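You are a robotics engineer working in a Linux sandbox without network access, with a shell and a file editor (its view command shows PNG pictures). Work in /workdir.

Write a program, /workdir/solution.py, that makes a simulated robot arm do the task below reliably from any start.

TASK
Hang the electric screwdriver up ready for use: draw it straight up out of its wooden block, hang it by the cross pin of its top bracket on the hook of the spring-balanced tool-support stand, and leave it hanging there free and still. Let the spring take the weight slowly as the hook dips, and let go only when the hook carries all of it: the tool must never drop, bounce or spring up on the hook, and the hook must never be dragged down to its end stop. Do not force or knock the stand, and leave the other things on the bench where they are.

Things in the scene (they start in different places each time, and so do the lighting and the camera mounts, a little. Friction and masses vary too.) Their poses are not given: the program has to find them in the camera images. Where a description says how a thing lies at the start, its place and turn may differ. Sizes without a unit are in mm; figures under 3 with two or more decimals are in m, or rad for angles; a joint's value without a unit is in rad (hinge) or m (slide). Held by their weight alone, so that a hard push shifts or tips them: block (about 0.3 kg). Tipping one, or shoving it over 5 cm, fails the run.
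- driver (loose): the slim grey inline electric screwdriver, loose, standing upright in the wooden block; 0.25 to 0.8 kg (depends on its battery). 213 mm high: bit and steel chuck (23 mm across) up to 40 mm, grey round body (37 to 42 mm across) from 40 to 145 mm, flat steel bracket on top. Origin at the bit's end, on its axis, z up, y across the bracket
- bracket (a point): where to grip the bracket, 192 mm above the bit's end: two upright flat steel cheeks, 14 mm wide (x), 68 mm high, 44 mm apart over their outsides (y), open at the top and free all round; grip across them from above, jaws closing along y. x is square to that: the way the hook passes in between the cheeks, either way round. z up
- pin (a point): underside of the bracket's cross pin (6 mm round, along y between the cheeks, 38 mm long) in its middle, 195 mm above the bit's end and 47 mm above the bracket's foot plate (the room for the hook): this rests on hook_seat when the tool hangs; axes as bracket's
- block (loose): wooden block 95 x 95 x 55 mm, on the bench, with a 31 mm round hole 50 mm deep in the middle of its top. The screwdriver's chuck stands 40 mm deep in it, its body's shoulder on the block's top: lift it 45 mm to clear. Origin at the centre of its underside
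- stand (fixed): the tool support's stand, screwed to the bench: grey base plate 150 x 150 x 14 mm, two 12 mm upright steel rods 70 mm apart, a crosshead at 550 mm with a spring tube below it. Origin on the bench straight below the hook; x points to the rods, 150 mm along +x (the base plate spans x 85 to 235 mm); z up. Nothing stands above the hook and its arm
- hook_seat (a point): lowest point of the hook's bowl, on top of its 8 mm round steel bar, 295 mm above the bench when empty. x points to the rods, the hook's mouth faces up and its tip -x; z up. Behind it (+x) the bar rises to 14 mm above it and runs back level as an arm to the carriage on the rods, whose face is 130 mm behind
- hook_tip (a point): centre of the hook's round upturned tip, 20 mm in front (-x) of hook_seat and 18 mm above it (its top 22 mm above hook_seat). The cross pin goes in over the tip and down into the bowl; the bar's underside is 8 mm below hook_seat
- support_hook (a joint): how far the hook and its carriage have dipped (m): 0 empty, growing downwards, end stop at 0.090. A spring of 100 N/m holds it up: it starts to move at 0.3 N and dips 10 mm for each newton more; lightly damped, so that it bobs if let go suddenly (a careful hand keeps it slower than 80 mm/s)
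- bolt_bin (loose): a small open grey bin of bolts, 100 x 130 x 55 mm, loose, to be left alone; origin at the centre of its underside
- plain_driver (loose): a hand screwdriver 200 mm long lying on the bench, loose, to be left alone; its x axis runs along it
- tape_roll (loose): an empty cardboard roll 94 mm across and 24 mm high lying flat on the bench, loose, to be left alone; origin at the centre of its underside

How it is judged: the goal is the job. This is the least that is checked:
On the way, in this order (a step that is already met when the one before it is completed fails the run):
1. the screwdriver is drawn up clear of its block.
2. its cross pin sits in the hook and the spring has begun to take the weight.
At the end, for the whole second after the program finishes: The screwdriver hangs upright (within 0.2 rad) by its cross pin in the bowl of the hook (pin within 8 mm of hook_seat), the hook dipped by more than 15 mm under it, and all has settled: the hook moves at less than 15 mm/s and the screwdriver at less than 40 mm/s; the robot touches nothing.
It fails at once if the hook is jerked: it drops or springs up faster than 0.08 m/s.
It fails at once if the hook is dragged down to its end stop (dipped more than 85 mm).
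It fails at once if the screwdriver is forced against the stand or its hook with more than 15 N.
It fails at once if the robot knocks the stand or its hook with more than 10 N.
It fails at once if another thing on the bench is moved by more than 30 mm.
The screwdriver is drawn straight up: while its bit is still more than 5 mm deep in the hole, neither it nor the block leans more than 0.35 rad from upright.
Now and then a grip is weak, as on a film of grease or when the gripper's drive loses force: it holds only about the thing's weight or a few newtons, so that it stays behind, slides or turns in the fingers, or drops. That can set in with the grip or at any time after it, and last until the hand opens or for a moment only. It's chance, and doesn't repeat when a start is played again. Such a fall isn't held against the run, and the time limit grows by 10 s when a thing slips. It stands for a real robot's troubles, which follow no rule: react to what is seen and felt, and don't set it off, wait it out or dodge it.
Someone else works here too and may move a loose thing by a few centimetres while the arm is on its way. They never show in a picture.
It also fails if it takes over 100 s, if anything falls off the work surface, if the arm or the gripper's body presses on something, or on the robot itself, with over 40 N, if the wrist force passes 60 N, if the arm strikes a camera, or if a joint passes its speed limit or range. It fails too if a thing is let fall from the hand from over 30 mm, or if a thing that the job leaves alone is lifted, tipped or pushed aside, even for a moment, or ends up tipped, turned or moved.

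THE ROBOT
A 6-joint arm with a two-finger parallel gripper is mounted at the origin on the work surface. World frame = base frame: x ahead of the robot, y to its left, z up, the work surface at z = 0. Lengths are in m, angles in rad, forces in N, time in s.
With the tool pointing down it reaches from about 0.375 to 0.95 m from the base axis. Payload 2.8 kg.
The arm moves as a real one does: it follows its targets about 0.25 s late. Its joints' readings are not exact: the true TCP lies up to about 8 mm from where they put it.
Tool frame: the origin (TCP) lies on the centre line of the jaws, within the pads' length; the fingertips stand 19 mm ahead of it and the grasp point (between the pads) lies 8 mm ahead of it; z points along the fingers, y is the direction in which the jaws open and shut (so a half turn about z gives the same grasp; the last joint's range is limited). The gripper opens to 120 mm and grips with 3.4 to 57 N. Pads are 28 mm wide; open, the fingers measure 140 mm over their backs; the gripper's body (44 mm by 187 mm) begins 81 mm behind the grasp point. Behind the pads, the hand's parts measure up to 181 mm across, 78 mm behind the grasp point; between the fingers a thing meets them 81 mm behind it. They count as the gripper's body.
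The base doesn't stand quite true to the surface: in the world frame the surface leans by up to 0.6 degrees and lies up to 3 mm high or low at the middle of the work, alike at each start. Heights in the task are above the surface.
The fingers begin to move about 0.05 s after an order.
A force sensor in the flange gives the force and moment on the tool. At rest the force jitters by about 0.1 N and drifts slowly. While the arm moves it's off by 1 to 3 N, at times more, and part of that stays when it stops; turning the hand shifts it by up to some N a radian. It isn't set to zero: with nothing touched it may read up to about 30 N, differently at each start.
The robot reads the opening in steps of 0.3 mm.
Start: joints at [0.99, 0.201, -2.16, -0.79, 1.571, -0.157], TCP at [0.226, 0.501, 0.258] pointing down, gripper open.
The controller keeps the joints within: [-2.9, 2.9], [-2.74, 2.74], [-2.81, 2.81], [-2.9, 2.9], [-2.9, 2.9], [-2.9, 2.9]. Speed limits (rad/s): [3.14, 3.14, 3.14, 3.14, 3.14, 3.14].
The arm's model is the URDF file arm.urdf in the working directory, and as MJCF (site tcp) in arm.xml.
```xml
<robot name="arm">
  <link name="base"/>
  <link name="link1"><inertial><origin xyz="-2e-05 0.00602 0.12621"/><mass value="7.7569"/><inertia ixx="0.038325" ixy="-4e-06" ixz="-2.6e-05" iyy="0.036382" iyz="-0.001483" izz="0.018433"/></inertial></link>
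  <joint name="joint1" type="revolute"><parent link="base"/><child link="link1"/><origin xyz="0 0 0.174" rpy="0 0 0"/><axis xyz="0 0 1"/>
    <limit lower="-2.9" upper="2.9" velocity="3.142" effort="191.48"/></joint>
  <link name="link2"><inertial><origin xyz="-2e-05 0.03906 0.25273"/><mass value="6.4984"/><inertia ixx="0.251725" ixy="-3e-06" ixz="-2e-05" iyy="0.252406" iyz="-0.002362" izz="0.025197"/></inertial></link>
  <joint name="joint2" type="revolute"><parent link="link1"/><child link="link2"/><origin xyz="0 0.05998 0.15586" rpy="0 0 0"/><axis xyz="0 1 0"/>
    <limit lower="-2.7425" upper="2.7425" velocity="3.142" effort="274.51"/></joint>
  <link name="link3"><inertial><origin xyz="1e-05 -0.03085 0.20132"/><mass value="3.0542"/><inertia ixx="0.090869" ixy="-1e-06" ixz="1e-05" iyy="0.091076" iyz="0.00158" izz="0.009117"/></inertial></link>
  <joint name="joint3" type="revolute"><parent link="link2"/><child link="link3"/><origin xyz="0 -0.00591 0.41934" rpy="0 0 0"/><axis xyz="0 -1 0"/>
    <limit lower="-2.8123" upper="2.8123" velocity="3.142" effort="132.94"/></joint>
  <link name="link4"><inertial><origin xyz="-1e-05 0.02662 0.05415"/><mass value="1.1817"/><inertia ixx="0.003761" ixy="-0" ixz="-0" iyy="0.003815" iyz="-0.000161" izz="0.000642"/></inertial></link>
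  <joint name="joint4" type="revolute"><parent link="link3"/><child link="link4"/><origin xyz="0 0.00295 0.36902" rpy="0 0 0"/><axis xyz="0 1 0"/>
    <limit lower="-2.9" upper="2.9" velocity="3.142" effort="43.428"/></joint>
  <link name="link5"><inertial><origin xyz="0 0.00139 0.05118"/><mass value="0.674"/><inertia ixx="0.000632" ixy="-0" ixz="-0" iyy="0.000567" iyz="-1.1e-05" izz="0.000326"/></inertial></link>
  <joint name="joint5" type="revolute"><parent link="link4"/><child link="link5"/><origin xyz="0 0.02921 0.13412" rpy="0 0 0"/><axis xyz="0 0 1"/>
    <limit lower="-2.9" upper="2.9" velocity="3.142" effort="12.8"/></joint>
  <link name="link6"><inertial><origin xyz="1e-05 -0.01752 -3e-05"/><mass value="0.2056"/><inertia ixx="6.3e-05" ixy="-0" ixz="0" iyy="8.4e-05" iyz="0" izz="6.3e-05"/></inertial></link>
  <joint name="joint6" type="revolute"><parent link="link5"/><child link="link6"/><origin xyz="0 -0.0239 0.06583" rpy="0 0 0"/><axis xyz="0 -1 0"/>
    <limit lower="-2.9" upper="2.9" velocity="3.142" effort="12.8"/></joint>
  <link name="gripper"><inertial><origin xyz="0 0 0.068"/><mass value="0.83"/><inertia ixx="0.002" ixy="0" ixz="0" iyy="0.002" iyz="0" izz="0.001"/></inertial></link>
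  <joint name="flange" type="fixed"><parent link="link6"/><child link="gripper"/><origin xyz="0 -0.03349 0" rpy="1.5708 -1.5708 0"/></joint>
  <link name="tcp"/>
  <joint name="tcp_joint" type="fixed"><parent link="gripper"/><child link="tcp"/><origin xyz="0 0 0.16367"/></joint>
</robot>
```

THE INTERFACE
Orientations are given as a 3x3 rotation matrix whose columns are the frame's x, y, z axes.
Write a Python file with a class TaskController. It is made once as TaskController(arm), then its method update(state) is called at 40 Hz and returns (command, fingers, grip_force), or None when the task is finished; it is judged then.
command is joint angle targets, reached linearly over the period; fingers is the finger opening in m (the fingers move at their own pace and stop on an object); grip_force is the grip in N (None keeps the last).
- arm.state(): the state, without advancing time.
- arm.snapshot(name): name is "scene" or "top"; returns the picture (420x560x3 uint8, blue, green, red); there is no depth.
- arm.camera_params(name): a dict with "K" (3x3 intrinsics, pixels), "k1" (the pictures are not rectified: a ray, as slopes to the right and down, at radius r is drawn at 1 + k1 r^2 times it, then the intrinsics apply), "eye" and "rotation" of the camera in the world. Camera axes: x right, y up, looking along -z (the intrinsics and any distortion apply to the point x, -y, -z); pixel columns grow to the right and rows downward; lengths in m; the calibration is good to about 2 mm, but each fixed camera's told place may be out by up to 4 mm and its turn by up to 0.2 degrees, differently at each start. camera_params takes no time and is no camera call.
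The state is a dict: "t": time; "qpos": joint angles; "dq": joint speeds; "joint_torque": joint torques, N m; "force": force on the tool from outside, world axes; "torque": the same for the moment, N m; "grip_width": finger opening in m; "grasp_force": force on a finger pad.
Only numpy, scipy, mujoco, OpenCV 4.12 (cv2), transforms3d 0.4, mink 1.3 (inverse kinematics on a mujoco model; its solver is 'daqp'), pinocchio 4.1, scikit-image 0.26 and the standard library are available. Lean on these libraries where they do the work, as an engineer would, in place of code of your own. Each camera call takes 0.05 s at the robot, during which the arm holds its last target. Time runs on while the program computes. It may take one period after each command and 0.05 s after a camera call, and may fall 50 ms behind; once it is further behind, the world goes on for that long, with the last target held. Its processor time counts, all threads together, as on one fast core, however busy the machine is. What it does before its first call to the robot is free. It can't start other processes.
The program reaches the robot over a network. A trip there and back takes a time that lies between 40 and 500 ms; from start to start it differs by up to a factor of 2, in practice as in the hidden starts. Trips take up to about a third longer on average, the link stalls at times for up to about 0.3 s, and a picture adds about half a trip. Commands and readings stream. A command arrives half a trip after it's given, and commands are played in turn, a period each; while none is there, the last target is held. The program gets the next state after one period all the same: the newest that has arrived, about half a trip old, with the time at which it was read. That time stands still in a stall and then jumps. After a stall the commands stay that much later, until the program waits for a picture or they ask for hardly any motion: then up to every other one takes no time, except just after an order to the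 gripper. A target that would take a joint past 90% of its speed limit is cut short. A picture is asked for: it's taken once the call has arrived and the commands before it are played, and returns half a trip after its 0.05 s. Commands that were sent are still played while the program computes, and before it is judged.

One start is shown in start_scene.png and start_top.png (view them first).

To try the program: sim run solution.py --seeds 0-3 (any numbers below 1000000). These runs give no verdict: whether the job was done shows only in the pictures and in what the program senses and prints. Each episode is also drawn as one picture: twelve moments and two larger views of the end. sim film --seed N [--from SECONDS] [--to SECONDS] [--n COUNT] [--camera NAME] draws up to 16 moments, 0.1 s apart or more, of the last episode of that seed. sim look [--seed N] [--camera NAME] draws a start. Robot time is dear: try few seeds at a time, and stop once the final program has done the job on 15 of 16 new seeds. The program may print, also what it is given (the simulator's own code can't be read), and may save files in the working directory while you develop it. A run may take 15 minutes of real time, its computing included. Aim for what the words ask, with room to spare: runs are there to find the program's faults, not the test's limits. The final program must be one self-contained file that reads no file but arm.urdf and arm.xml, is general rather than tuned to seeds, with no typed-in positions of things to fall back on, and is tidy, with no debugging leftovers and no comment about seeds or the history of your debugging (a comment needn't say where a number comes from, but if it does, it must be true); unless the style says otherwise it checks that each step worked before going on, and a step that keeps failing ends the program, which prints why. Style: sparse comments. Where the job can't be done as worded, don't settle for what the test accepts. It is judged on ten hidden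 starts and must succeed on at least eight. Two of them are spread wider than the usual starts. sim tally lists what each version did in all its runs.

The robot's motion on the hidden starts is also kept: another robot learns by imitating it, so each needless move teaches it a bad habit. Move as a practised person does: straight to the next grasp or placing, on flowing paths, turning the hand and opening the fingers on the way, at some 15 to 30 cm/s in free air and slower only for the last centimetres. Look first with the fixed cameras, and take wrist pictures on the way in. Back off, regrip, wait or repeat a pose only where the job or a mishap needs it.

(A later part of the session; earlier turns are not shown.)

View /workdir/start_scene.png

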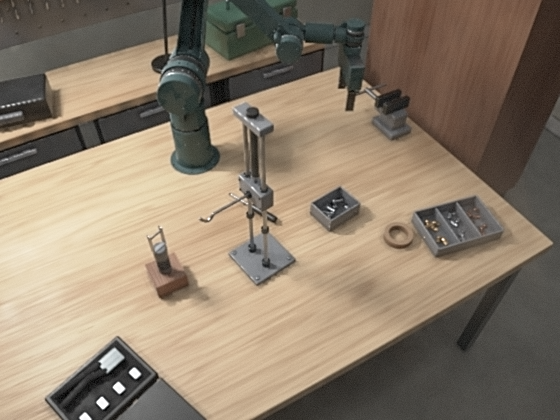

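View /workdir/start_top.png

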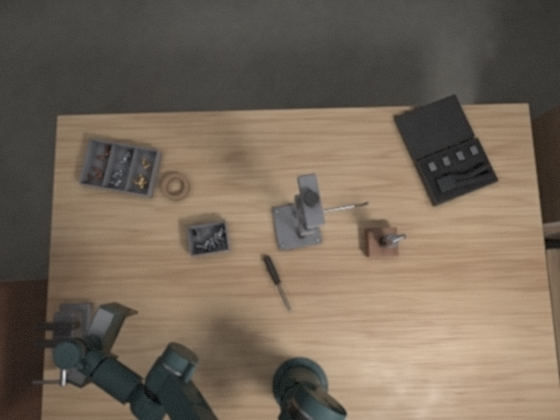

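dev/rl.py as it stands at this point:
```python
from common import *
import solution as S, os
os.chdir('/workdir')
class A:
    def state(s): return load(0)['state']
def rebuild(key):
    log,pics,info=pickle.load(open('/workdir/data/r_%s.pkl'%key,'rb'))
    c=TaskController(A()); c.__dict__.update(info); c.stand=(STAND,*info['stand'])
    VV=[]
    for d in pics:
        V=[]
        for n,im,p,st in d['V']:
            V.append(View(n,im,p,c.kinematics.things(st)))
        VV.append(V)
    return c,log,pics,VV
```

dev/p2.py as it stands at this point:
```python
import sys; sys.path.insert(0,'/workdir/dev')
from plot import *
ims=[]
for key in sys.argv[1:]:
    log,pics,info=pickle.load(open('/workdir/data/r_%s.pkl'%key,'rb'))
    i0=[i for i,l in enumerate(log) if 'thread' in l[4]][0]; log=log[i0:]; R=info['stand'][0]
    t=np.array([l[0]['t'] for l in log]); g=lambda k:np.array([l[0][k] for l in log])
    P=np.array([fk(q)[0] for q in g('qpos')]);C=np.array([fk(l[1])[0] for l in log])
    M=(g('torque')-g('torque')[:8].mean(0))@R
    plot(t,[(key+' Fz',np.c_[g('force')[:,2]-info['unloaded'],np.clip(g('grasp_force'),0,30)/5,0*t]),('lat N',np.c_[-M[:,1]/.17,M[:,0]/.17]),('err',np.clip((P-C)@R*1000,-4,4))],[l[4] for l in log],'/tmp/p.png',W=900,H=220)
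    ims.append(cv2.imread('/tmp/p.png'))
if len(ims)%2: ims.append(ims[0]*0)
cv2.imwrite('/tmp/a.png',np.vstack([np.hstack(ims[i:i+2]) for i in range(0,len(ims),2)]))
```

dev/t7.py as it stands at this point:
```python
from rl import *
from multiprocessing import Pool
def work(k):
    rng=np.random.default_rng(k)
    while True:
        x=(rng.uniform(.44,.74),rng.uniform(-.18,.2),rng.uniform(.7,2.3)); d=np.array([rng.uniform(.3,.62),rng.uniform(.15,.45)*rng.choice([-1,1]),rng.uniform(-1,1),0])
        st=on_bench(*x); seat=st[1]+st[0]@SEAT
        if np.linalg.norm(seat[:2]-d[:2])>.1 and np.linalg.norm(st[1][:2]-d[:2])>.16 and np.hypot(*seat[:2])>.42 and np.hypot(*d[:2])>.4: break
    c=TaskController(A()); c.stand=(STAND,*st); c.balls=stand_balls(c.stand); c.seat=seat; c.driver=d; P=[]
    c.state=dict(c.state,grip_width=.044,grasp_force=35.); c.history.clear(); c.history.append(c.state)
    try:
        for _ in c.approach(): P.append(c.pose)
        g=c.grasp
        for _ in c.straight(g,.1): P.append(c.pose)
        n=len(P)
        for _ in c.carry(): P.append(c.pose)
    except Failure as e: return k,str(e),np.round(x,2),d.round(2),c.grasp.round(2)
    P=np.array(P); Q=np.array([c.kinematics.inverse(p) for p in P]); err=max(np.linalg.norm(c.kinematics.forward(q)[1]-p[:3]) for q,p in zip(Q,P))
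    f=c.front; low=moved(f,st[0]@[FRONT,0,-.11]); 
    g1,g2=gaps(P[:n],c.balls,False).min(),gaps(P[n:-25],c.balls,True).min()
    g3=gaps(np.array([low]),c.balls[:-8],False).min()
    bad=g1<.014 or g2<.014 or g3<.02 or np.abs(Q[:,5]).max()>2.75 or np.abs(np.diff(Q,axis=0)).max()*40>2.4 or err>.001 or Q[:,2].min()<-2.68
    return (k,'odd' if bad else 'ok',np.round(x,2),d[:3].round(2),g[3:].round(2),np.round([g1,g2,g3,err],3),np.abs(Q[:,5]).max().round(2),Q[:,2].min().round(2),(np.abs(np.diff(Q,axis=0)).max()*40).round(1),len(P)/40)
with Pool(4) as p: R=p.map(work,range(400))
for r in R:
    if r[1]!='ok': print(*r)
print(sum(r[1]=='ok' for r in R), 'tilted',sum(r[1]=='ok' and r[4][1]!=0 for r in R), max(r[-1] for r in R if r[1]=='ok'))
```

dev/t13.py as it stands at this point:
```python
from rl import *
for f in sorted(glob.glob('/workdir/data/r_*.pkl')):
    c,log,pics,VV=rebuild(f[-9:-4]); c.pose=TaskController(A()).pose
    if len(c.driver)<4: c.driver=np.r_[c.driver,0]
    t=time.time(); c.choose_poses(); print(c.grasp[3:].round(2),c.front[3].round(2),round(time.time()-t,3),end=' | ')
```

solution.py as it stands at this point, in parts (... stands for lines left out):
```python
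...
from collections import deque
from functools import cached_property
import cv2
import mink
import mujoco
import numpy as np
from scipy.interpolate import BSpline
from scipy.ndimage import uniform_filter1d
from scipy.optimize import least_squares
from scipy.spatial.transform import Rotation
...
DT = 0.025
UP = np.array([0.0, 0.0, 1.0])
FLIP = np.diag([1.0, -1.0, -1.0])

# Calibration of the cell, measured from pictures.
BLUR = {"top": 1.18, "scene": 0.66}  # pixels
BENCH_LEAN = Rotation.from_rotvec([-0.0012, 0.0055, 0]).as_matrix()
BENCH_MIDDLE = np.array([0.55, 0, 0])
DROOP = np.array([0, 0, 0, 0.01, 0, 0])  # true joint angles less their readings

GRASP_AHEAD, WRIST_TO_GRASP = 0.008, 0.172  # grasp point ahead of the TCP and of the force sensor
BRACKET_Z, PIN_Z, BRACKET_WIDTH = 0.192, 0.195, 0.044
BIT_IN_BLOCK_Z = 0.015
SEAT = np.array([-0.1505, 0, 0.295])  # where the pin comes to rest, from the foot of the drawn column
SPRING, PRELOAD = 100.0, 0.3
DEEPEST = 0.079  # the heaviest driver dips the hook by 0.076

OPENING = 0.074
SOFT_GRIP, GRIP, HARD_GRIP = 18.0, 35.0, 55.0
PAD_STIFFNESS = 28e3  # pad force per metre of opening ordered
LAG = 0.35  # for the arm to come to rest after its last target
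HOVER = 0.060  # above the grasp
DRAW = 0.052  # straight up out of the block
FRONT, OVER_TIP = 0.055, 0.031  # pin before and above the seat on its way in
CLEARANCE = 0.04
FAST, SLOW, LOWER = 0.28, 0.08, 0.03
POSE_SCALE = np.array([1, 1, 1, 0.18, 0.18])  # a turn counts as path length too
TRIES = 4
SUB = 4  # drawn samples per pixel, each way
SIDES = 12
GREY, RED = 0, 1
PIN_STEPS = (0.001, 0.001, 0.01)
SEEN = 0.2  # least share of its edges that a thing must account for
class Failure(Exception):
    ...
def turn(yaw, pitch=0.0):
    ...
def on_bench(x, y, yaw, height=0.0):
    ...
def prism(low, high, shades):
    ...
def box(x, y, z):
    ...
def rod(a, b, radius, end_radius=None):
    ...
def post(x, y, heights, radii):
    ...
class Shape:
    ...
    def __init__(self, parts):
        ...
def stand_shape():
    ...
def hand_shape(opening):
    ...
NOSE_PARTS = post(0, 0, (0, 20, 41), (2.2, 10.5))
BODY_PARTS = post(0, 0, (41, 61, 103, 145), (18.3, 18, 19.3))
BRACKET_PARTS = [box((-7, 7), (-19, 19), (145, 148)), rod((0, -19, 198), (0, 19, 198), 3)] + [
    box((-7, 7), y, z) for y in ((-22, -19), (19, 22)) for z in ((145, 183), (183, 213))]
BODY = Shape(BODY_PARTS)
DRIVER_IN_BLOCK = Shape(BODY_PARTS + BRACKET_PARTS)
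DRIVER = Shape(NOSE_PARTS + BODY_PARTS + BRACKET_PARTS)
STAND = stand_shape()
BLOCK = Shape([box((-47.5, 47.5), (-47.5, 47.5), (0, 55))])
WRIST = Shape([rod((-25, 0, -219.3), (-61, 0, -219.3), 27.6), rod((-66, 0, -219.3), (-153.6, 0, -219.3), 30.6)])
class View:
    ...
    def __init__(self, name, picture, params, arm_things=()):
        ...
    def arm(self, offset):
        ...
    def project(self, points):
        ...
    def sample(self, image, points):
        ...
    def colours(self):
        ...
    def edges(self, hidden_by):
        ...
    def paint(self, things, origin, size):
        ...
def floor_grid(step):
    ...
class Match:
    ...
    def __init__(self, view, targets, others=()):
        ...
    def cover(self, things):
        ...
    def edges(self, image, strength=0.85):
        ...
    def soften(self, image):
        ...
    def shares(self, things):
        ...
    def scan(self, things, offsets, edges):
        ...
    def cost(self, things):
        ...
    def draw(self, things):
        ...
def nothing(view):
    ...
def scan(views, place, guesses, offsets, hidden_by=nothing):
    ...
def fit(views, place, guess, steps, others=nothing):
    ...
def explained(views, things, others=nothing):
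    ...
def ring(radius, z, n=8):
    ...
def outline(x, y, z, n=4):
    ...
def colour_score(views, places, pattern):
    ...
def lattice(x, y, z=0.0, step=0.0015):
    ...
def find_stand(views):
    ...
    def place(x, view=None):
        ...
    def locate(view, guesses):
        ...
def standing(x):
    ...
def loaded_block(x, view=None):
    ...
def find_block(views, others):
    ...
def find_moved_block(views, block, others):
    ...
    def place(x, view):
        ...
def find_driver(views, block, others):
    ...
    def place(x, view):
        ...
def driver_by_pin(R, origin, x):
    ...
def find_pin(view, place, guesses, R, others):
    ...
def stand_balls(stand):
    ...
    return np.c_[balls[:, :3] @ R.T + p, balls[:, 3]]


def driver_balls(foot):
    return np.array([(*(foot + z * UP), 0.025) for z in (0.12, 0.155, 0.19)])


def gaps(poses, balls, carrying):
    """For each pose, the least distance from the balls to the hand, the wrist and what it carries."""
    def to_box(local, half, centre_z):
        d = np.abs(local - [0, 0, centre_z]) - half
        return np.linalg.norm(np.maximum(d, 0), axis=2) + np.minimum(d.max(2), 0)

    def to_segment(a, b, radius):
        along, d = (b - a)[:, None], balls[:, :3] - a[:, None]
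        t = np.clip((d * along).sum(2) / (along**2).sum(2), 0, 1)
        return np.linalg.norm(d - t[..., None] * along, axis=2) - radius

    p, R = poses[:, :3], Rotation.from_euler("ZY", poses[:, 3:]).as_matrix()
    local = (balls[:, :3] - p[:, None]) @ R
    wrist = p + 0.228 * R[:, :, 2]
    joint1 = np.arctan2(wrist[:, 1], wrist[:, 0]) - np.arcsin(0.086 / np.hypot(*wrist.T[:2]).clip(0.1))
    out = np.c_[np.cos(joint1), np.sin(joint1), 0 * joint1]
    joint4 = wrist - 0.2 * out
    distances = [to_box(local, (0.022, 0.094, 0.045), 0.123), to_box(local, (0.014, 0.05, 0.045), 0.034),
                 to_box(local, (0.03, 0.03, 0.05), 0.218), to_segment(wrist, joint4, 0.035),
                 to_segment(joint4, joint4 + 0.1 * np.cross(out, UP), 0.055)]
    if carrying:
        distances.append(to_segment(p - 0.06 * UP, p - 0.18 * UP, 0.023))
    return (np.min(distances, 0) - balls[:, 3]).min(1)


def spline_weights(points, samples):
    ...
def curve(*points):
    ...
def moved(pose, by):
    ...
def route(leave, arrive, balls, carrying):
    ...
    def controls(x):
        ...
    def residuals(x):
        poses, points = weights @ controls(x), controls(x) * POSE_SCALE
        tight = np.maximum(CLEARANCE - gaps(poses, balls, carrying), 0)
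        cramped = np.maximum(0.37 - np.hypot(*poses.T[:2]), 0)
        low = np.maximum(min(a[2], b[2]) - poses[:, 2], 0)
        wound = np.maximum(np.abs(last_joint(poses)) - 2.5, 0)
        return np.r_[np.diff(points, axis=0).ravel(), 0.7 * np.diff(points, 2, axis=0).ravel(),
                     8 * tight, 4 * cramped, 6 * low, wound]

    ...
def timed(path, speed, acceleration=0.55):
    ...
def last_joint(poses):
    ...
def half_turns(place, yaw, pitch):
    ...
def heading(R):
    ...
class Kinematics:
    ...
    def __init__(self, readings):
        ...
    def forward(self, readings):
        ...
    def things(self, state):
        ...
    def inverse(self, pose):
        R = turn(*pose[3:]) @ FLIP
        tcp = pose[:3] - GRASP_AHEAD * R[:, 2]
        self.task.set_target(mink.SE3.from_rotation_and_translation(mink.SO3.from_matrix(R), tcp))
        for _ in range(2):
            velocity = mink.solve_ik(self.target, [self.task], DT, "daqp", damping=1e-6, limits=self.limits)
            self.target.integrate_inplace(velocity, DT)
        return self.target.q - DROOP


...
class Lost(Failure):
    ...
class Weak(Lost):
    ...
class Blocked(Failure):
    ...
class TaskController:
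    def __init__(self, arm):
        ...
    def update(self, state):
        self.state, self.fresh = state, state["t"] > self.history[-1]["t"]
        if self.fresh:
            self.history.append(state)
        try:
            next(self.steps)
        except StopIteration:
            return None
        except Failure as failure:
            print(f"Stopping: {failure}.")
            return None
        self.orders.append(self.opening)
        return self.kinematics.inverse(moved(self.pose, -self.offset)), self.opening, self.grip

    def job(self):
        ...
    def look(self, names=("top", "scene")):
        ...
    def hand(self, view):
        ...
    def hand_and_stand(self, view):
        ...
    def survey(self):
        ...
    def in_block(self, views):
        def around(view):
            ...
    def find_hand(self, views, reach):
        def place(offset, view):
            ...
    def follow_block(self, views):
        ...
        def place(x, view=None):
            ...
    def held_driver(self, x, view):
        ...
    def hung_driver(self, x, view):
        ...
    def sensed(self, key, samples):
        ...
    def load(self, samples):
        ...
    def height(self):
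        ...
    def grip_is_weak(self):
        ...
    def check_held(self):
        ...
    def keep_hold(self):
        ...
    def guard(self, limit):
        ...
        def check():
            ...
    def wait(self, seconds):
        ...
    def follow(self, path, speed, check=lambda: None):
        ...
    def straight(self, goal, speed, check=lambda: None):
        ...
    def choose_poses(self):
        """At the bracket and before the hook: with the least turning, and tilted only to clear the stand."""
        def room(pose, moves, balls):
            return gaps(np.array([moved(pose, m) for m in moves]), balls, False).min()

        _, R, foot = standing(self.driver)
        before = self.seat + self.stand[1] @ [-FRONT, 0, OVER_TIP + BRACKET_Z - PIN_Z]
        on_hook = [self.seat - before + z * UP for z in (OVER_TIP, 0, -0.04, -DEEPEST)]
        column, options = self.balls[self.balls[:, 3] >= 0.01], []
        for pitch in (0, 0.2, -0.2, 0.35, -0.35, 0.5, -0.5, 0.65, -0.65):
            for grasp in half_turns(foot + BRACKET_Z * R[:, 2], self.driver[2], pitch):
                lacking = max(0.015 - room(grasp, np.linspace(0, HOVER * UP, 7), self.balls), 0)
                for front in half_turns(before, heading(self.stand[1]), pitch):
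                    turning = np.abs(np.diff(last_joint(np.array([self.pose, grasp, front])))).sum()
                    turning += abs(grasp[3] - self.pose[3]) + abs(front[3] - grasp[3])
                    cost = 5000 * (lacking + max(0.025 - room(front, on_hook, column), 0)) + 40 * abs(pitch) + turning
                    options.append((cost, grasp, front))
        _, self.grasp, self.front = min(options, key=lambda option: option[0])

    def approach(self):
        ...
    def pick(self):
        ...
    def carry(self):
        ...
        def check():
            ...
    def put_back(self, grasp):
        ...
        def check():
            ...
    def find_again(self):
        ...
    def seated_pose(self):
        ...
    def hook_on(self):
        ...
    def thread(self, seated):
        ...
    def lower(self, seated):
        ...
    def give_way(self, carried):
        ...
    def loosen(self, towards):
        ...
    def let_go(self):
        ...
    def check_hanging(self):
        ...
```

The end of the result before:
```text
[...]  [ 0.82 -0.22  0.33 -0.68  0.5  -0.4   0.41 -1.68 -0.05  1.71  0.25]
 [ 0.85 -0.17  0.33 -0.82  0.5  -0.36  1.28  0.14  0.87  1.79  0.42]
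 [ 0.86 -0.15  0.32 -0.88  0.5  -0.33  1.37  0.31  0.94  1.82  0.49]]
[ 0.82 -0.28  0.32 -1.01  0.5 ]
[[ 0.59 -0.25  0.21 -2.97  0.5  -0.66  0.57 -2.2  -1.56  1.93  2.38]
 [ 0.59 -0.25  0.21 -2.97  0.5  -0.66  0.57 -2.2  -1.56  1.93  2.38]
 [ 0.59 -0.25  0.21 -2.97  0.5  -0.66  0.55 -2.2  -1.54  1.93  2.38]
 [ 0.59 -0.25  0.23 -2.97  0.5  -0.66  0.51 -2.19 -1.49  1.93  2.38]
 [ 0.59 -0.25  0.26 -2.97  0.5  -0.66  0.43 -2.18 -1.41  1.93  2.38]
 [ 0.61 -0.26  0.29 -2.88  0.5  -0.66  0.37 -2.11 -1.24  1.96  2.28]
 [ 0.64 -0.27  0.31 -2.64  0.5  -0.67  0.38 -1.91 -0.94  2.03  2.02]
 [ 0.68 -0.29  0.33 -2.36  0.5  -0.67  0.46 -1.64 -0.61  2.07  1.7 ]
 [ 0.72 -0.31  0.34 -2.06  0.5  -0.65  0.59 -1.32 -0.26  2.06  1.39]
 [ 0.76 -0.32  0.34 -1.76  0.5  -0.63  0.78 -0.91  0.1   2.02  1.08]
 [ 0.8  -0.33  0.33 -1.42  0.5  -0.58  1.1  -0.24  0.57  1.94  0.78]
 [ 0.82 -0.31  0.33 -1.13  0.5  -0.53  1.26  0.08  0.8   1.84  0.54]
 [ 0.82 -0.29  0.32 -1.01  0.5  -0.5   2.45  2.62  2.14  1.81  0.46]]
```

```bash
cd /workdir; cp solution.py dev/solution_v2.py; python3 - <<'E'
s=open('solution.py').read()
old=s[s.index("    p, R = poses[:, :3], Rotation.from_euler(\"ZY\""):s.index("    if carrying:\n        distances")]
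new='''    p, R = poses[:, :3], Rotation.from_euler("ZY", poses[:, 3:]).as_matrix()
    local = (balls[:, :3] - p[:, None]) @ R
    wrist, joint4, left = wrist_link(poses)
    distances = [to_box(local, (0.022, 0.094, 0.045), 0.123), to_box(local, (0.014, 0.05, 0.045), 0.034),
                 to_box(local, (0.03, 0.03, 0.05), 0.218), to_segment(wrist, joint4, 0.035),
                 to_segment(joint4, joint4 - 0.1 * left, 0.055)]
'''
s=s.replace(old,new)
s=s.replace('''def gaps(poses, balls, carrying):''','''def wrist_link(poses):
    """For each pose, the two ends of the link behind the hand, and the normal of the arm's plane."""
    back = Rotation.from_euler("ZY", poses[:, 3:]).apply(UP)
    wrist = poses[:, :3] + 0.228 * back
    joint1 = np.arctan2(wrist[:, 1], wrist[:, 0]) - np.arcsin(0.086 / np.hypot(*wrist.T[:2]).clip(0.1))
    left = np.c_[-np.sin(joint1), np.cos(joint1), 0 * joint1]
    out = np.cross(left, back)
    return wrist, wrist - 0.2 * out / np.linalg.norm(out, axis=1, keepdims=True), left


def strain(pose):
    """How far the pose lies outside what the elbow spans with ease."""
    span = np.linalg.norm(wrist_link(pose[None])[1] - SHOULDER)
    return max(span - 0.77, 0.22 - span, 0)


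def gaps(poses, balls, carrying):''')
s=s.replace('''GRASP_AHEAD, WRIST_TO_GRASP =''','''SHOULDER = np.array([0, 0, 0.33])
GRASP_AHEAD, WRIST_TO_GRASP =''')
old=s[s.index("                lacking = max(0.015"):s.index("        _, self.grasp, self.front = min(")]
new='''                lacking = strain(grasp) + max(0.015 - room(grasp, np.linspace(0, HOVER * UP, 7), self.balls), 0)
                for front in half_turns(before, heading(self.stand[1]), pitch):
                    short = lacking + 10 * strain(front) + max(0.025 - room(front, on_hook, column), 0)
                    turning = np.abs(np.diff(last_joint(np.array([self.pose, grasp, front])))).sum()
                    turning += abs(grasp[3] - self.pose[3]) + abs(front[3] - grasp[3])
                    options.append((5000 * short + 40 * abs(pitch) + turning, grasp, front))
'''
s=s.replace(old,new)
s=s.replace('''            self.target.integrate_inplace(velocity, DT)
        return''','''            self.target.integrate_inplace(velocity, DT)
        if np.linalg.norm(self.target.data.site("tcp").xpos - tcp) > 0.002:
            raise Failure("the arm cannot reach that far")
        return''')
s=s.replace('''            next(self.steps)
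        except StopIteration:''','''            next(self.steps)
            command = self.kinematics.inverse(moved(self.pose, -self.offset))
        except StopIteration:''')
s=s.replace('''        return self.kinematics.inverse(moved(self.pose, -self.offset)), self.opening, self.grip''','''        return command, self.opening, self.grip''')
open('solution.py','w').write(s)
E
cd dev; python3 - <<'E'
s=open('t7.py').read()
s=s.replace("    except Failure as e: return k,str(e),np.round(x,2),d.round(2),c.grasp.round(2)\n    P=np.array(P); Q=np.array([c.kinematics.inverse(p) for p in P]);","        P=np.array(P); Q=np.array([c.kinematics.inverse(p) for p in P])\n    except Failure as e: return k,str(e),np.round(x,2),d.round(2),c.grasp.round(2)\n   ")
open('t7.py','w').write(s)
E
OPENBLAS_NUM_THREADS=1 python3 t7.py; OPENBLAS_NUM_THREADS=1 python3 t13.py
```

```text
35 no path keeps clear of the stand [ 0.54 -0.01  2.2 ] [ 0.6   0.18 -0.09  0.  ] [ 0.6   0.18  0.21 -0.09  0.  ]
56 no path keeps clear of the stand [ 0.66 -0.17  2.27] [ 0.53 -0.31  0.21  0.  ] [ 0.53 -0.31  0.21  0.21  0.  ]
113 no path keeps clear of the stand [ 0.46 -0.12  0.93] [ 0.5  -0.29 -0.01  0.  ] [ 0.5  -0.29  0.21 -0.01  0.  ]
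127 odd [ 0.46 -0.1   1.18] [ 0.59 -0.24  0.92] [ 0.92 -0.2 ] [0.011 0.018 0.117 0.   ] 2.13 -2.46 0.9 8.5
173 odd [0.51 0.16 2.21] [0.6  0.42 0.77] [0.77 0.  ] [0.014 0.015 0.045 0.   ] 0.78 -2.18 0.8 7.625
176 no path keeps clear of the stand [ 0.71 -0.12  2.19] [0.58 0.4  0.64 0.  ] [0.58 0.4  0.21 0.64 0.  ]
190 the arm cannot reach that far [ 0.6  -0.15  2.28] [ 0.51 -0.33  0.23  0.  ] [ 0.51 -0.33  0.21  0.23  0.5 ]
195 odd [ 0.45 -0.15  1.95] [ 0.4  -0.33 -0.67] [-0.67  0.5 ] [-0.004 -0.004  0.03   0.   ] 2.27 -2.53 1.6 9.575
206 no path keeps clear of the stand [ 0.7  -0.03  2.3 ] [0.4  0.42 0.7  0.  ] [0.4  0.42 0.21 0.7  0.  ]
215 no path keeps clear of the stand [ 0.71 -0.16  2.29] [ 0.57 -0.31 -0.09  0.  ] [ 0.57 -0.31  0.21 -0.09  0.  ]
220 no path keeps clear of the stand [ 0.71 -0.11  2.13] [ 0.59 -0.25  0.17  0.  ] [ 0.59 -0.25  0.21  0.17  0.  ]
316 no path keeps clear of the stand [ 0.74 -0.16  2.24] [ 0.47 -0.18 -0.23  0.  ] [ 0.47 -0.18  0.21 -0.23  0.  ]
317 no path keeps clear of the stand [ 0.72 -0.1   2.27] [ 0.56 -0.19 -0.78  0.  ] [ 0.56 -0.19  0.21 -0.78  0.  ]
336 no path keeps clear of the stand [ 0.72 -0.05  2.24] [0.32 0.28 0.28 0.  ] [0.32 0.28 0.21 0.28 0.  ]
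386 odd [ 0.51 -0.04  1.94] [ 0.52 -0.43  0.5 ] [ 0.5  -0.35] [0.035 0.075 0.045 0.   ] 2.56 -2.68 1.1 8.175
395 odd [0.46 0.07 2.13] [ 0.45 -0.4   0.95] [ 0.95 -0.35] [0.033 0.073 0.043 0.   ] 2.57 -2.71 0.9 8.3
384 tilted 65 9.525
[-0.65  0.  ] -1.61 0.01 | [0.16 0.  ] -1.31 0.009 | [-0.3  0. ] -1.83 0.018 | [-0.36  0.  ] -1.82 0.02 | [0.18 0.  ] 1.13 0.018 | [-0.22  0.  ] -1.7 0.009 | [0.28 0.  ] 0.92 0.018 | [0.06 0.  ] 1.54 0.019 | [0.18 0.  ] -1.59 0.009 | [ 0.1  -0.65] 1.15 0.009 | [-0.54  0.  ] -2.22 0.017 | [-0.4  0. ] -1.15 0.009 | [-0.58  0.  ] -1.42 0.018 | [-0.33  0.  ] 0.95 0.009 | [0.45 0.  ] 1.42 0.017 | [0.36 0.  ] 1.74 0.017 | [0.64 0.  ] 1.43 0.017 | [-0.04  0.  ] 1.01 0.009 | [0.22 0.  ] -1.57 0.009 | [-0.61  0.  ] -2.09 0.018 | [-0.19  0.  ] 0.82 0.009 | [-0.18  0.  ] 0.97 0.009 | [-0.16  0.  ] -1.69 0.018 | [-0.23  0.  ] -2.19 0.017 | [-0.27  0.  ] -1.65 0.009 | [0.62 0.  ] 1.73 0.009 | [0.15 0.  ] -1.67 0.009 | [-0.07  0.  ] 1.58 0.017 | [-0.33  0.  ] -1.72 0.009 | [-0.1  0. ] -1.12 0.009 |
```

```bash
cd /workdir; sim run dev/logged.py --seeds 28,26 2>&1 | tail -30
```

```text
seed 28: ran (4.04 s, 0.61 s of it while the program computed)
  peaks (forces smoothed over 0.04 s; joint_speed as a share of its limit): {'wrist_N': 1.06, 'joint_speed': 0.26}
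  printed:
    key 63687
    Stopping: the arm cannot reach that far.
seed 26: ran (24.37 s, 0.91 s of it while the program computed)
  peaks (forces smoothed over 0.04 s; joint_speed as a share of its limit): {'wrist_N': 8.87, 'joint_speed': 0.27}
  printed:
    key c20cc
    12.3 pin [ 0.9 -0.   4.9] pitch 0.0
    18.7 lowered [  0.   -0.  -78.2] W 7.81 load 0.16 trip 0.23
    The screwdriver hangs still; the hook has dipped 72 mm.
seed 26 drawn, picture: /workdir/pics/film_68_26.png
seed 28 drawn, picture: /workdir/pics/film_68_28.png
2 run
```

```bash
cd /workdir/dev; cat > t15.py <<'E'
from rl import *
np.set_printoptions(suppress=True,linewidth=200,precision=3)
log,pics,info=pickle.load(open('/workdir/data/r_63687.pkl','rb')); print(info.keys(),len(log))
print(log[0]); print(log[-1])
E
python3 t15.py; cat logged.py
```

View /workdir/pics/film_68_28.png

```text
dict_keys(['offset', 'pose', 'opening', 'grip', 'round_trip', 'balls', 'seat', 'block', 'driver', 'grasp', 'front', 'stand']) 61
({'t': 0.0, 'qpos': array([ 0.99 ,  0.201, -2.167, -0.786,  1.571, -0.157]), 'dq': array([-0.   , -0.   , -0.001,  0.001, -0.001,  0.   ]), 'joint_torque': array([ -0.255, -41.414,  15.137,  -3.816,   0.007,  -0.002]), 'force': array([-9.337,  5.157, 15.369]), 'torque': array([ 0.042, -0.558,  0.213]), 'grasp_force': 0.0, 'grip_width': 0.120142}, array([ 0.989,  0.2  , -2.185, -0.824,  1.571, -0.158]), 0.074, 35.0, 'pick.approa', array([ 0.223,  0.496,  0.244,  1.147, -0.   ]), array([0., 0., 0.]))
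({'t': 2.5583, 'qpos': array([ 0.565, -0.079, -2.609, -1.116,  1.627, -0.364]), 'dq': array([-0.723, -0.305, -0.445, -0.311,  0.139, -0.426]), 'joint_torque': array([-14.896, -28.444,   4.757,  -7.233,   0.997,  -0.927]), 'force': array([-10.087,   3.898,  15.225]), 'torque': array([-0.197, -0.492,  0.113]), 'grasp_force': 0.0, 'grip_width': 0.073914}, array([ 0.224, -0.181, -2.762, -1.222,  1.705, -0.578]), 0.074, 35.0, 'pick.approa', array([ 0.326,  0.194,  0.247,  0.816, -0.244]), array([0., 0., 0.]))
import sys,pickle,os,hashlib
sys.path.insert(0,'/workdir')
import numpy as np, solution as S
class TaskController(S.TaskController):
    def __init__(s,arm):
        s.log=[]; s.pics=[]; super().__init__(arm)
        s.key=hashlib.md5(np.round(arm.camera_params('scene')['eye'],5).tobytes()).hexdigest()[:5]; print('key',s.key)
    def tag(s):
        g=s.steps; n=[]
        while g is not None and g.gi_frame: n.append(g.gi_code.co_name); g=g.gi_yieldfrom
        return '.'.join(x[:6] for x in n[1:3])
    def look(s,*a,**k):
        names=a[0] if a else ('top','scene'); V=[]; rec=[]
        for n in names:
            v,=super().look([n]); V.append(v); rec.append((v.name,v.picture.astype(np.uint8),dict(K=v.K,k1=v.k1,eye=v.eye,rotation=v.R),s.state))
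        s.pics.append(dict(t=s.state['t'],V=rec,offset=s.offset.copy(),block=getattr(s,'block',None),driver=getattr(s,'driver',None)))
        return V
    def follow_block(s,V):
        d=s.driver; r=super().follow_block(V)
        if d is not s.driver: print('MOVED',(s.driver-d).round(4))
        return r
    def seated_pose(s):
        r=s.seated=super().seated_pose(); print(round(s.state['t'],1),'pin',(((s.seat-r[:3])@S.turn(r[3]))*1000).round(1),'pitch',r[4].round(2)); return r
    def let_go(s):
        s.hung=s.pose.copy(); print(round(s.state['t'],1),'lowered',((s.pose-s.seated)[:3]@s.stand[1]*1000).round(1),'W %.2f load %.2f trip %.2f'%(s.weight,s.load(20),s.round_trip))
        yield from super().let_go()
    def save(s):
        info={k:v for k,v in s.__dict__.items() if isinstance(v,(float,np.ndarray))}
        if hasattr(s,'stand'): info['stand']=s.stand[1:]
        pickle.dump((s.log,s.pics,info),open('/workdir/data/r_%s.pkl'%s.key,'wb'))
    def update(s,st):
        try: r=super().update(st)
        except Exception: s.save(); raise
        if r is None:
            g=[(l[0]['t'],l[0]['grasp_force']) for l in s.log if ('carry' in l[4] or 'thread' in l[4] or 'hook_o.wait' in l[4]) and l[0]['grasp_force']<30]
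            if len(g)>2: print('WEAK',g[0],g[len(g)//2],g[-1])
            s.save(); return r
        s.log.append((st,r[0].copy(),r[1],r[2],s.tag(),s.pose.copy(),s.offset.copy()))
        return r
```

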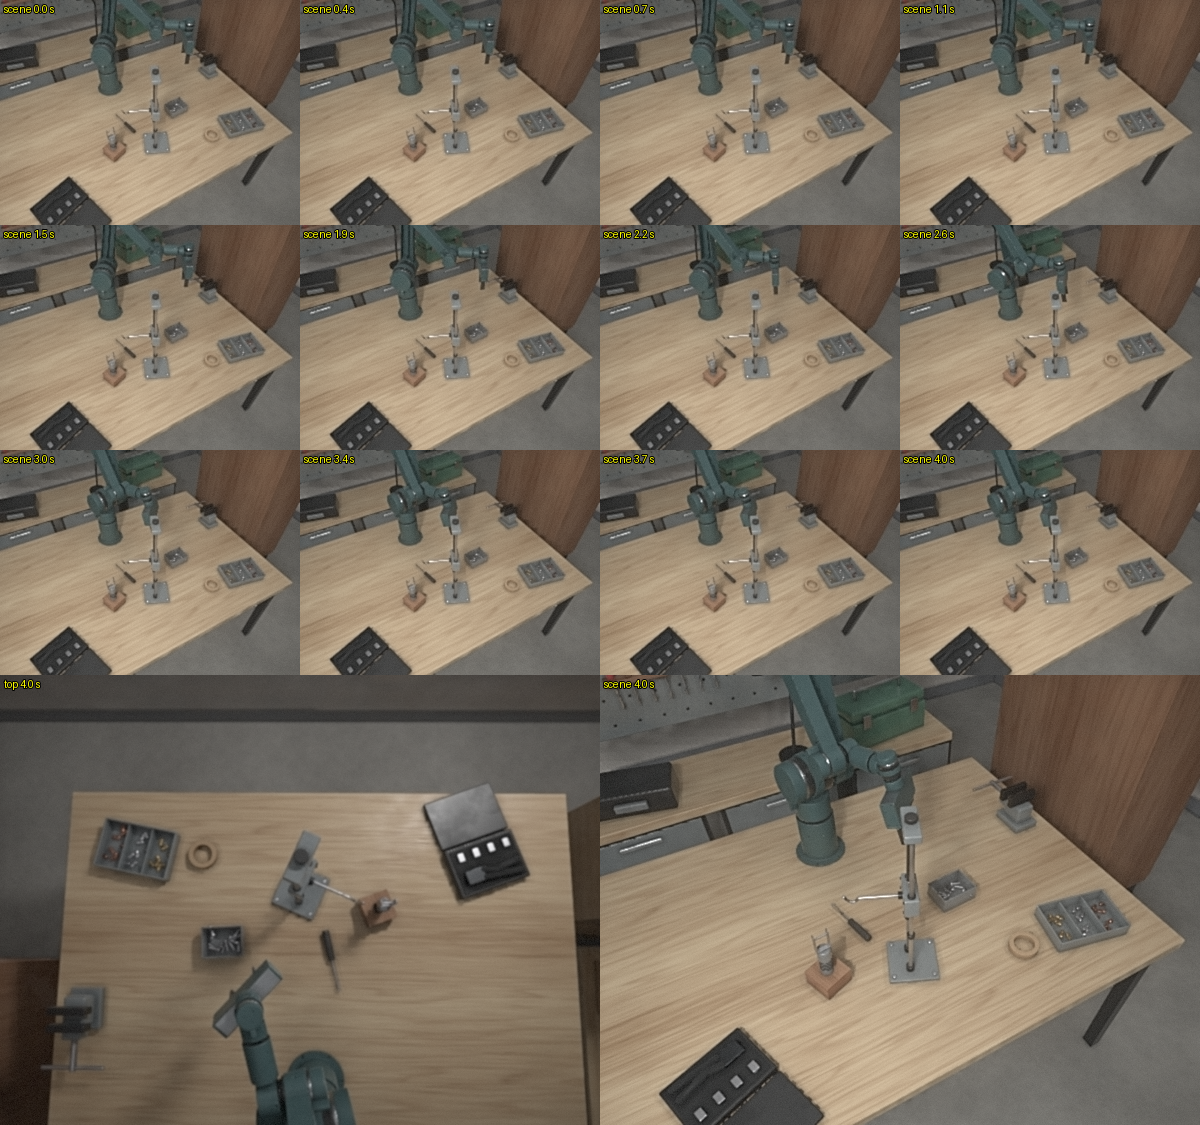

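```bash
cd /workdir; python3 - <<'E'
s=open('solution.py').read()
old=s[s.index("def strain(pose):"):s.index("def gaps(")]
s=s.replace(old,'''def strain(poses):
    """How far each pose lies outside what the elbow spans with ease."""
    span = np.linalg.norm(wrist_link(poses)[1] - SHOULDER, axis=1)
    return np.abs(span - span.clip(0.22, 0.77))


''')
s=s.replace("cramped = np.maximum(0.37 - np.hypot(*poses.T[:2]), 0)","cramped = np.maximum(0.37 - np.hypot(*poses.T[:2]), strain(poses))")
old=s[s.index("                lacking = strain(grasp)"):s.index("                    turning = np.abs(np.diff(last")]
s=s.replace(old,'''                lacking = max(0.015 - room(grasp, np.linspace(0, HOVER * UP, 7), self.balls), 0)
                for front in half_turns(before, heading(self.stand[1]), pitch):
                    short = lacking + max(0.025 - room(front, on_hook, column), 0)
                    short += 5 * strain(np.array([grasp, front])).sum()
''')
s=s.replace("xpos - tcp) > 0.002:","xpos - tcp) > 0.01:")
s=s.replace("the arm cannot reach that far","the path leaves the arm's reach")
open('solution.py','w').write(s)
E
cd dev; OPENBLAS_NUM_THREADS=1 python3 t7.py
cat > t16.py <<'E'
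from rl import *
for f in sorted(glob.glob('/workdir/data/r_*.pkl')):
    c0,log,pics,VV=rebuild(f[-9:-4]); c=TaskController(A())
    for k in ('stand','balls','seat','driver'): setattr(c,k,getattr(c0,k))
    if len(c.driver)<4: c.driver=np.r_[c.driver,0]
    c.state=dict(c.state,grip_width=.044,grasp_force=35.); c.history.clear(); c.history.append(c.state); P=[]
    t=time.time()
    for _ in c.approach(): P.append(c.pose)
    for _ in c.straight(c.grasp,.1): P.append(c.pose)
    n=len(P)
    for _ in c.carry(): P.append(c.pose)
    t=time.time()-t
    P=np.array(P); Q=np.array([c.kinematics.inverse(p) for p in P])
    print(f[-9:-4],c.grasp[3:].round(2),c.front[3].round(2),np.round([gaps(P[:n],c.balls,False).min(),gaps(P[n:-25],c.balls,True).min()],3),Q[:,2].min().round(2),np.abs(Q[:,5]).max().round(2),len(P)/40,round(t,2))
E
OPENBLAS_NUM_THREADS=1 python3 t16.py
```

```text
35 no path keeps clear of the stand [ 0.54 -0.01  2.2 ] [ 0.6   0.18 -0.09  0.  ] [ 0.6   0.18  0.21 -0.09  0.  ]
56 no path keeps clear of the stand [ 0.66 -0.17  2.27] [ 0.53 -0.31  0.21  0.  ] [ 0.53 -0.31  0.21  0.21  0.  ]
113 no path keeps clear of the stand [ 0.46 -0.12  0.93] [ 0.5  -0.29 -0.01  0.  ] [ 0.5  -0.29  0.21 -0.01  0.  ]
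127 odd [ 0.46 -0.1   1.18] [ 0.59 -0.24  0.92] [ 0.92 -0.2 ] [0.011 0.018 0.117 0.   ] 2.13 -2.46 0.9 8.5
173 odd [0.51 0.16 2.21] [0.6  0.42 0.77] [0.77 0.  ] [0.014 0.015 0.045 0.   ] 0.78 -2.18 0.8 7.625
176 no path keeps clear of the stand [ 0.71 -0.12  2.19] [0.58 0.4  0.64 0.  ] [0.58 0.4  0.21 0.64 0.  ]
190 odd [ 0.6  -0.15  2.28] [ 0.51 -0.33  0.23] [0.23 0.5 ] [0.016 0.016 0.017 0.   ] 0.97 -2.49 1.1 8.225
195 odd [ 0.45 -0.15  1.95] [ 0.4  -0.33 -0.67] [-0.67  0.5 ] [-0.004 -0.004  0.03   0.   ] 2.27 -2.53 1.6 9.575
206 no path keeps clear of the stand [ 0.7  -0.03  2.3 ] [0.4  0.42 0.7  0.  ] [0.4  0.42 0.21 0.7  0.  ]
215 no path keeps clear of the stand [ 0.71 -0.16  2.29] [ 0.57 -0.31 -0.09  0.  ] [ 0.57 -0.31  0.21 -0.09  0.  ]
220 no path keeps clear of the stand [ 0.71 -0.11  2.13] [ 0.59 -0.25  0.17  0.  ] [ 0.59 -0.25  0.21  0.17  0.  ]
316 no path keeps clear of the stand [ 0.74 -0.16  2.24] [ 0.47 -0.18 -0.23  0.  ] [ 0.47 -0.18  0.21 -0.23  0.  ]
317 no path keeps clear of the stand [ 0.72 -0.1   2.27] [ 0.56 -0.19 -0.78  0.  ] [ 0.56 -0.19  0.21 -0.78  0.  ]
336 no path keeps clear of the stand [ 0.72 -0.05  2.24] [0.32 0.28 0.28 0.  ] [0.32 0.28 0.21 0.28 0.  ]
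395 odd [0.46 0.07 2.13] [ 0.45 -0.4   0.95] [ 0.95 -0.35] [0.028 0.073 0.043 0.   ] 2.57 -2.69 0.9 8.225
385 tilted 66 9.525
077d4 [-0.65  0.  ] -1.61 [0.067 0.076] -2.54 1.35 7.225 0.1
0c222 [0.16 0.  ] -1.31 [0.081 0.034] -2.2 0.95 7.625 0.17
14d9c [-0.3  0. ] -1.83 [0.142 0.037] -2.4 1.33 7.2 0.13
211a8 [-0.36  0.  ] -1.82 [0.042 0.032] -2.45 1.33 7.525 0.13
2c1f8 [0.18 0.  ] 1.13 [0.087 0.089] -2.55 1.45 8.25 0.11
35d1f [-0.22  0.  ] -1.7 [0.099 0.033] -2.45 1.1 7.625 0.13
42e2c [0.28 0.  ] 0.92 [0.121 0.085] -2.55 1.66 7.625 0.12
46207 [0.06 0.  ] 1.54 [0.199 0.083] -2.55 1.72 8.6 0.12
4b336 [0.18 0.  ] -1.59 [0.184 0.033] -2.29 0.99 7.975 0.15
63687 [ 0.1  -0.65] 1.15 [0.019 0.019] -2.65 1.91 7.425 0.15
64483 [-0.54  0.  ] -2.22 [0.083 0.038] -2.28 1.84 7.075 0.13
7fe87 [-0.4  0. ] -1.15 [0.034 0.068] -2.6 0.96 7.55 0.12
9673f [-0.58  0.  ] -1.42 [0.17  0.035] -2.39 1.05 7.425 0.18
98fe2 [-0.33  0.  ] 0.95 [0.124 0.08 ] -2.54 1.3 7.35 0.11
9cef6 [0.45 0.  ] 1.42 [0.042 0.079] -2.53 1.82 7.175 0.09
9e757 [0.36 0.  ] 1.74 [0.157 0.074] -2.55 2.01 7.775 0.11
9fded [0.64 0.  ] 1.43 [0.033 0.082] -2.56 1.94 7.475 0.12
a41fe [-0.04  0.  ] 1.01 [0.191 0.077] -2.54 1.46 7.15 0.11
a598d [0.22 0.  ] -1.57 [0.16  0.036] -2.18 1.27 7.275 0.12
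aa480 [-0.61  0.  ] -2.09 [0.198 0.038] -2.29 1.73 7.025 0.12
b01bd [-0.19  0.  ] 0.82 [0.034 0.036] -2.41 1.47 7.55 0.18
b634e [-0.18  0.  ] 0.97 [0.062 0.066] -2.54 1.41 7.375 0.08
bbfc8 [-0.16  0.  ] -1.69 [0.129 0.034] -2.36 1.22 7.4 0.14
c02ee [-0.23  0.  ] -2.19 [0.305 0.04 ] -2.43 1.77 7.225 0.1
c20cc [-0.27  0.  ] -1.65 [0.15  0.033] -2.36 1.04 7.725 0.15
c3777 [0.62 0.  ] 1.73 [0.086 0.034] -2.31 2.21 7.425 0.18
d2f84 [0.15 0.  ] -1.67 [0.18  0.033] -2.21 1.17 7.575 0.12
e55ff [-0.07  0.  ] 1.58 [0.108 0.072] -2.55 1.88 7.7 0.12
ebff3 [-0.33  0.  ] -1.72 [0.071 0.04 ] -2.53 1.29 7.45 0.08
ec492 [-0.1  0. ] -1.12 [0.163 0.038] -2.51 0.99 6.825 0.13
```

```bash
cd /workdir; sim run dev/logged.py --seeds 28,36 2>&1 | tail -30; python3 dev/p2.py 63687 c20cc
```

```text
seed 28: ran (20.43 s, 0.99 s of it while the program computed)
  peaks (forces smoothed over 0.04 s; joint_speed as a share of its limit): {'wrist_N': 3.29, 'joint_speed': 0.56}
  printed:
    key 63687
    11.3 pin [-1.1 -0.   3. ] pitch -0.65
    15.3 lowered [ -0.   -0.  -25.8] W 3.21 load 0.22 trip 0.15
    The screwdriver hangs still; the hook has dipped 26 mm.
seed 36: ran (21.39 s, 0.88 s of it while the program computed)
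  peaks (forces smoothed over 0.04 s; joint_speed as a share of its limit): {'wrist_N': 4.94, 'joint_speed': 0.43}
  printed:
    key b01bd
    11.9 pin [ 3.7 -0.   5. ] pitch 0.0
    16.0 lowered [  0.3   0.  -34.4] W 4.25 load 0.16 trip 0.20
    The screwdriver hangs still; the hook has dipped 34 mm.
seed 28 drawn, picture: /workdir/pics/film_70_28.png
seed 36 drawn, picture: /workdir/pics/film_70_36.png
2 run
```

View /workdir/pics/film_70_28.png

View /tmp/a.png

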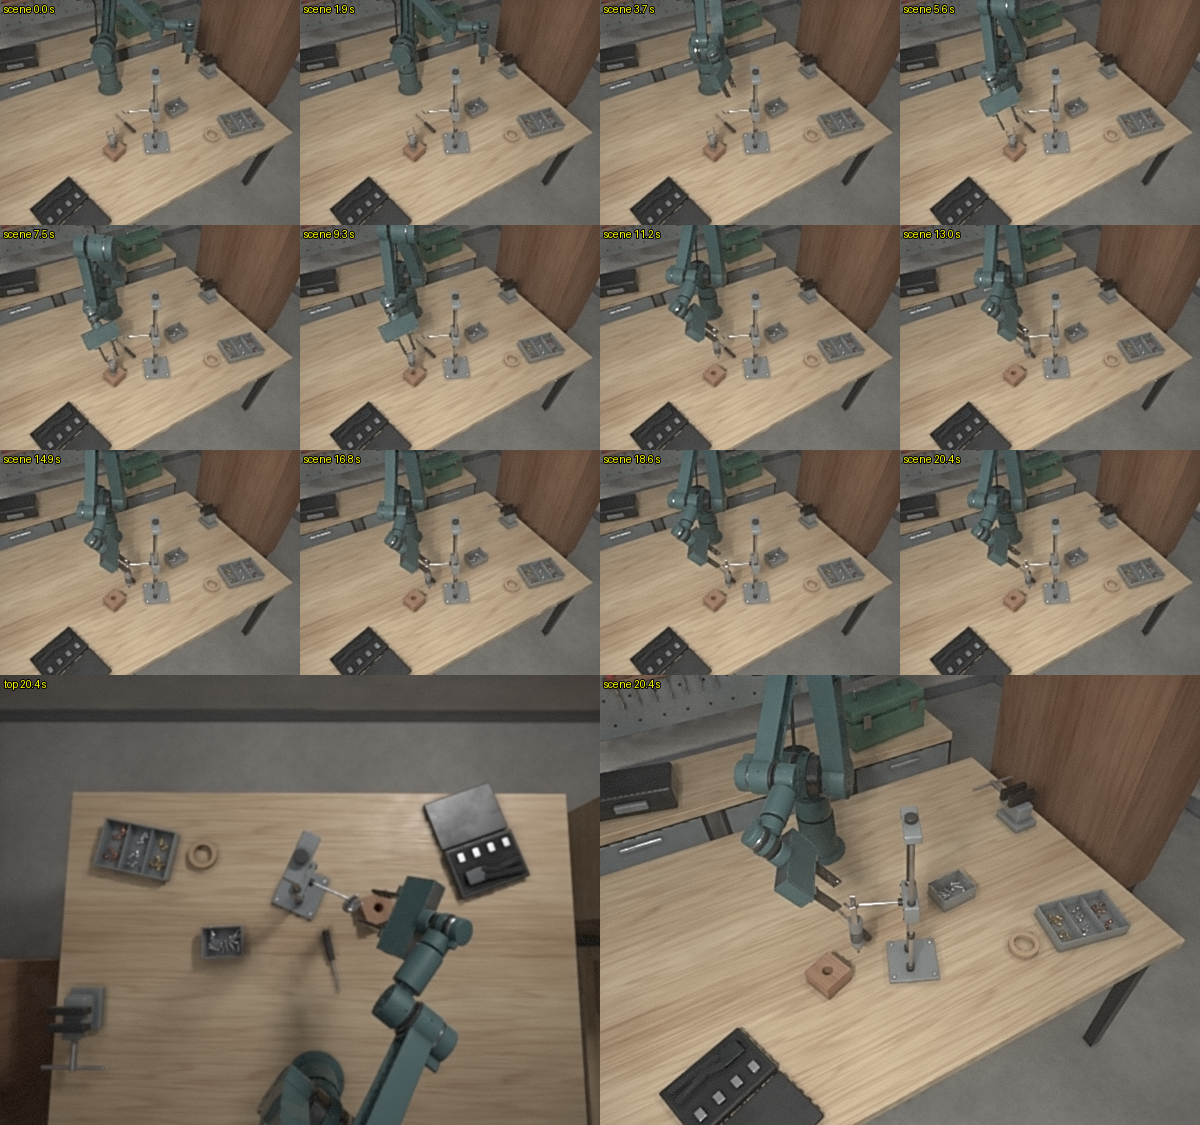

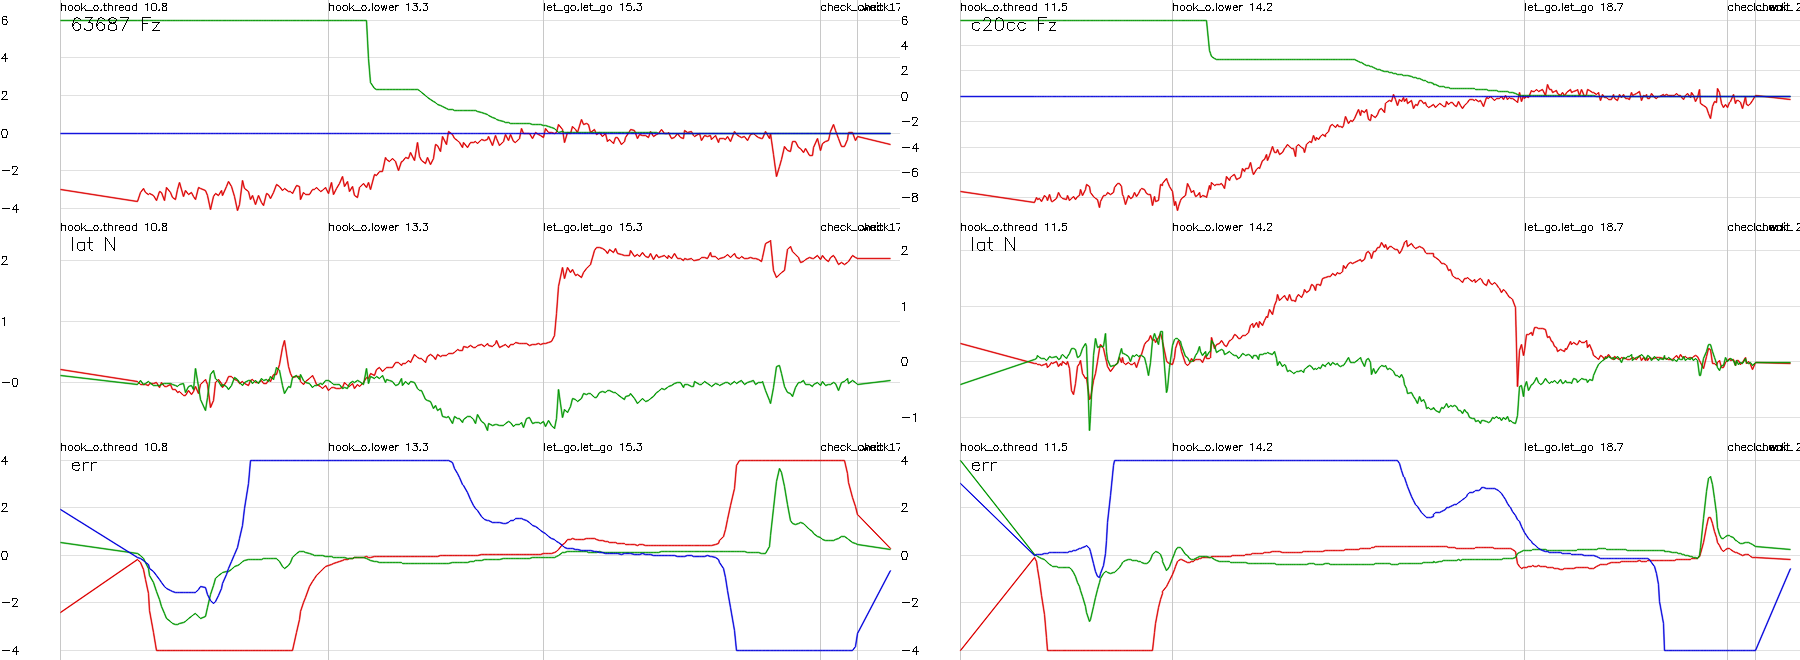

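```bash
cd /workdir; python3 -m pyflakes solution.py 2>&1 | head; awk 'length>120{print FNR": "length}' solution.py; for n in $(grep -oE '^[A-Z_, ]+ =' solution.py | tr -d '=,' ) $(grep -oE 'def [a-z_]+' solution.py | cut -c5-); do c=$(grep -ow "$n" solution.py | wc -l); [ $c -lt 2 ] && echo unused $n; done; sed -n '/def choose_poses/,/def approach/p' solution.py; sim run solution.py --seeds 100-103
```

```text
    def choose_poses(self):
        """At the bracket and before the hook: with the least turning, and tilted only to clear the stand."""
        def room(pose, moves, balls):
            return gaps(np.array([moved(pose, m) for m in moves]), balls, False).min()

        _, R, foot = standing(self.driver)
        before = self.seat + self.stand[1] @ [-FRONT, 0, OVER_TIP + BRACKET_Z - PIN_Z]
        on_hook = [self.seat - before + z * UP for z in (OVER_TIP, 0, -0.04, -DEEPEST)]
        column, options = self.balls[self.balls[:, 3] >= 0.01], []
        for pitch in (0, 0.2, -0.2, 0.35, -0.35, 0.5, -0.5, 0.65, -0.65):
            for grasp in half_turns(foot + BRACKET_Z * R[:, 2], self.driver[2], pitch):
                lacking = max(0.015 - room(grasp, np.linspace(0, HOVER * UP, 7), self.balls), 0)
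                for front in half_turns(before, heading(self.stand[1]), pitch):
                    short = lacking + max(0.025 - room(front, on_hook, column), 0)
                    short += 5 * strain(np.array([grasp, front])).sum()
                    turning = np.abs(np.diff(last_joint(np.array([self.pose, grasp, front])))).sum()
                    turning += abs(grasp[3] - self.pose[3]) + abs(front[3] - grasp[3])
                    options.append((5000 * short + 40 * abs(pitch) + turning, grasp, front))
        _, self.grasp, self.front = min(options, key=lambda option: option[0])

    def approach(self):
seed 100: ran (22.62 s, 0.92 s of it while the program computed)
  peaks (forces smoothed over 0.04 s; joint_speed as a share of its limit): {'wrist_N': 8.42, 'joint_speed': 0.31}
  printed:
    The screwdriver hangs still; the hook has dipped 67 mm.
seed 101: ran (22.67 s, 0.93 s of it while the program computed)
  peaks (forces smoothed over 0.04 s; joint_speed as a share of its limit): {'wrist_N': 8.29, 'joint_speed': 0.46}
  printed:
    The screwdriver hangs still; the hook has dipped 64 mm.
seed 102: ran (23.92 s, 0.96 s of it while the program computed)
  peaks (forces smoothed over 0.04 s; joint_speed as a share of its limit): {'wrist_N': 7.76, 'joint_speed': 0.24}
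  printed:
    The screwdriver hangs still; the hook has dipped 62 mm.
seed 103: ran (22.47 s, 0.91 s of it while the program computed)
  peaks (forces smoothed over 0.04 s; joint_speed as a share of its limit): {'wrist_N': 4.05, 'joint_speed': 0.27}
  printed:
    The screwdriver hangs still; the hook has dipped 32 mm.
seed 100 drawn, picture: /workdir/pics/film_74_100.png
seed 101 drawn, picture: /workdir/pics/film_74_101.png
seed 102 drawn, picture: /workdir/pics/film_74_102.png
seed 103 drawn, picture: /workdir/pics/film_74_103.png
4 run
```

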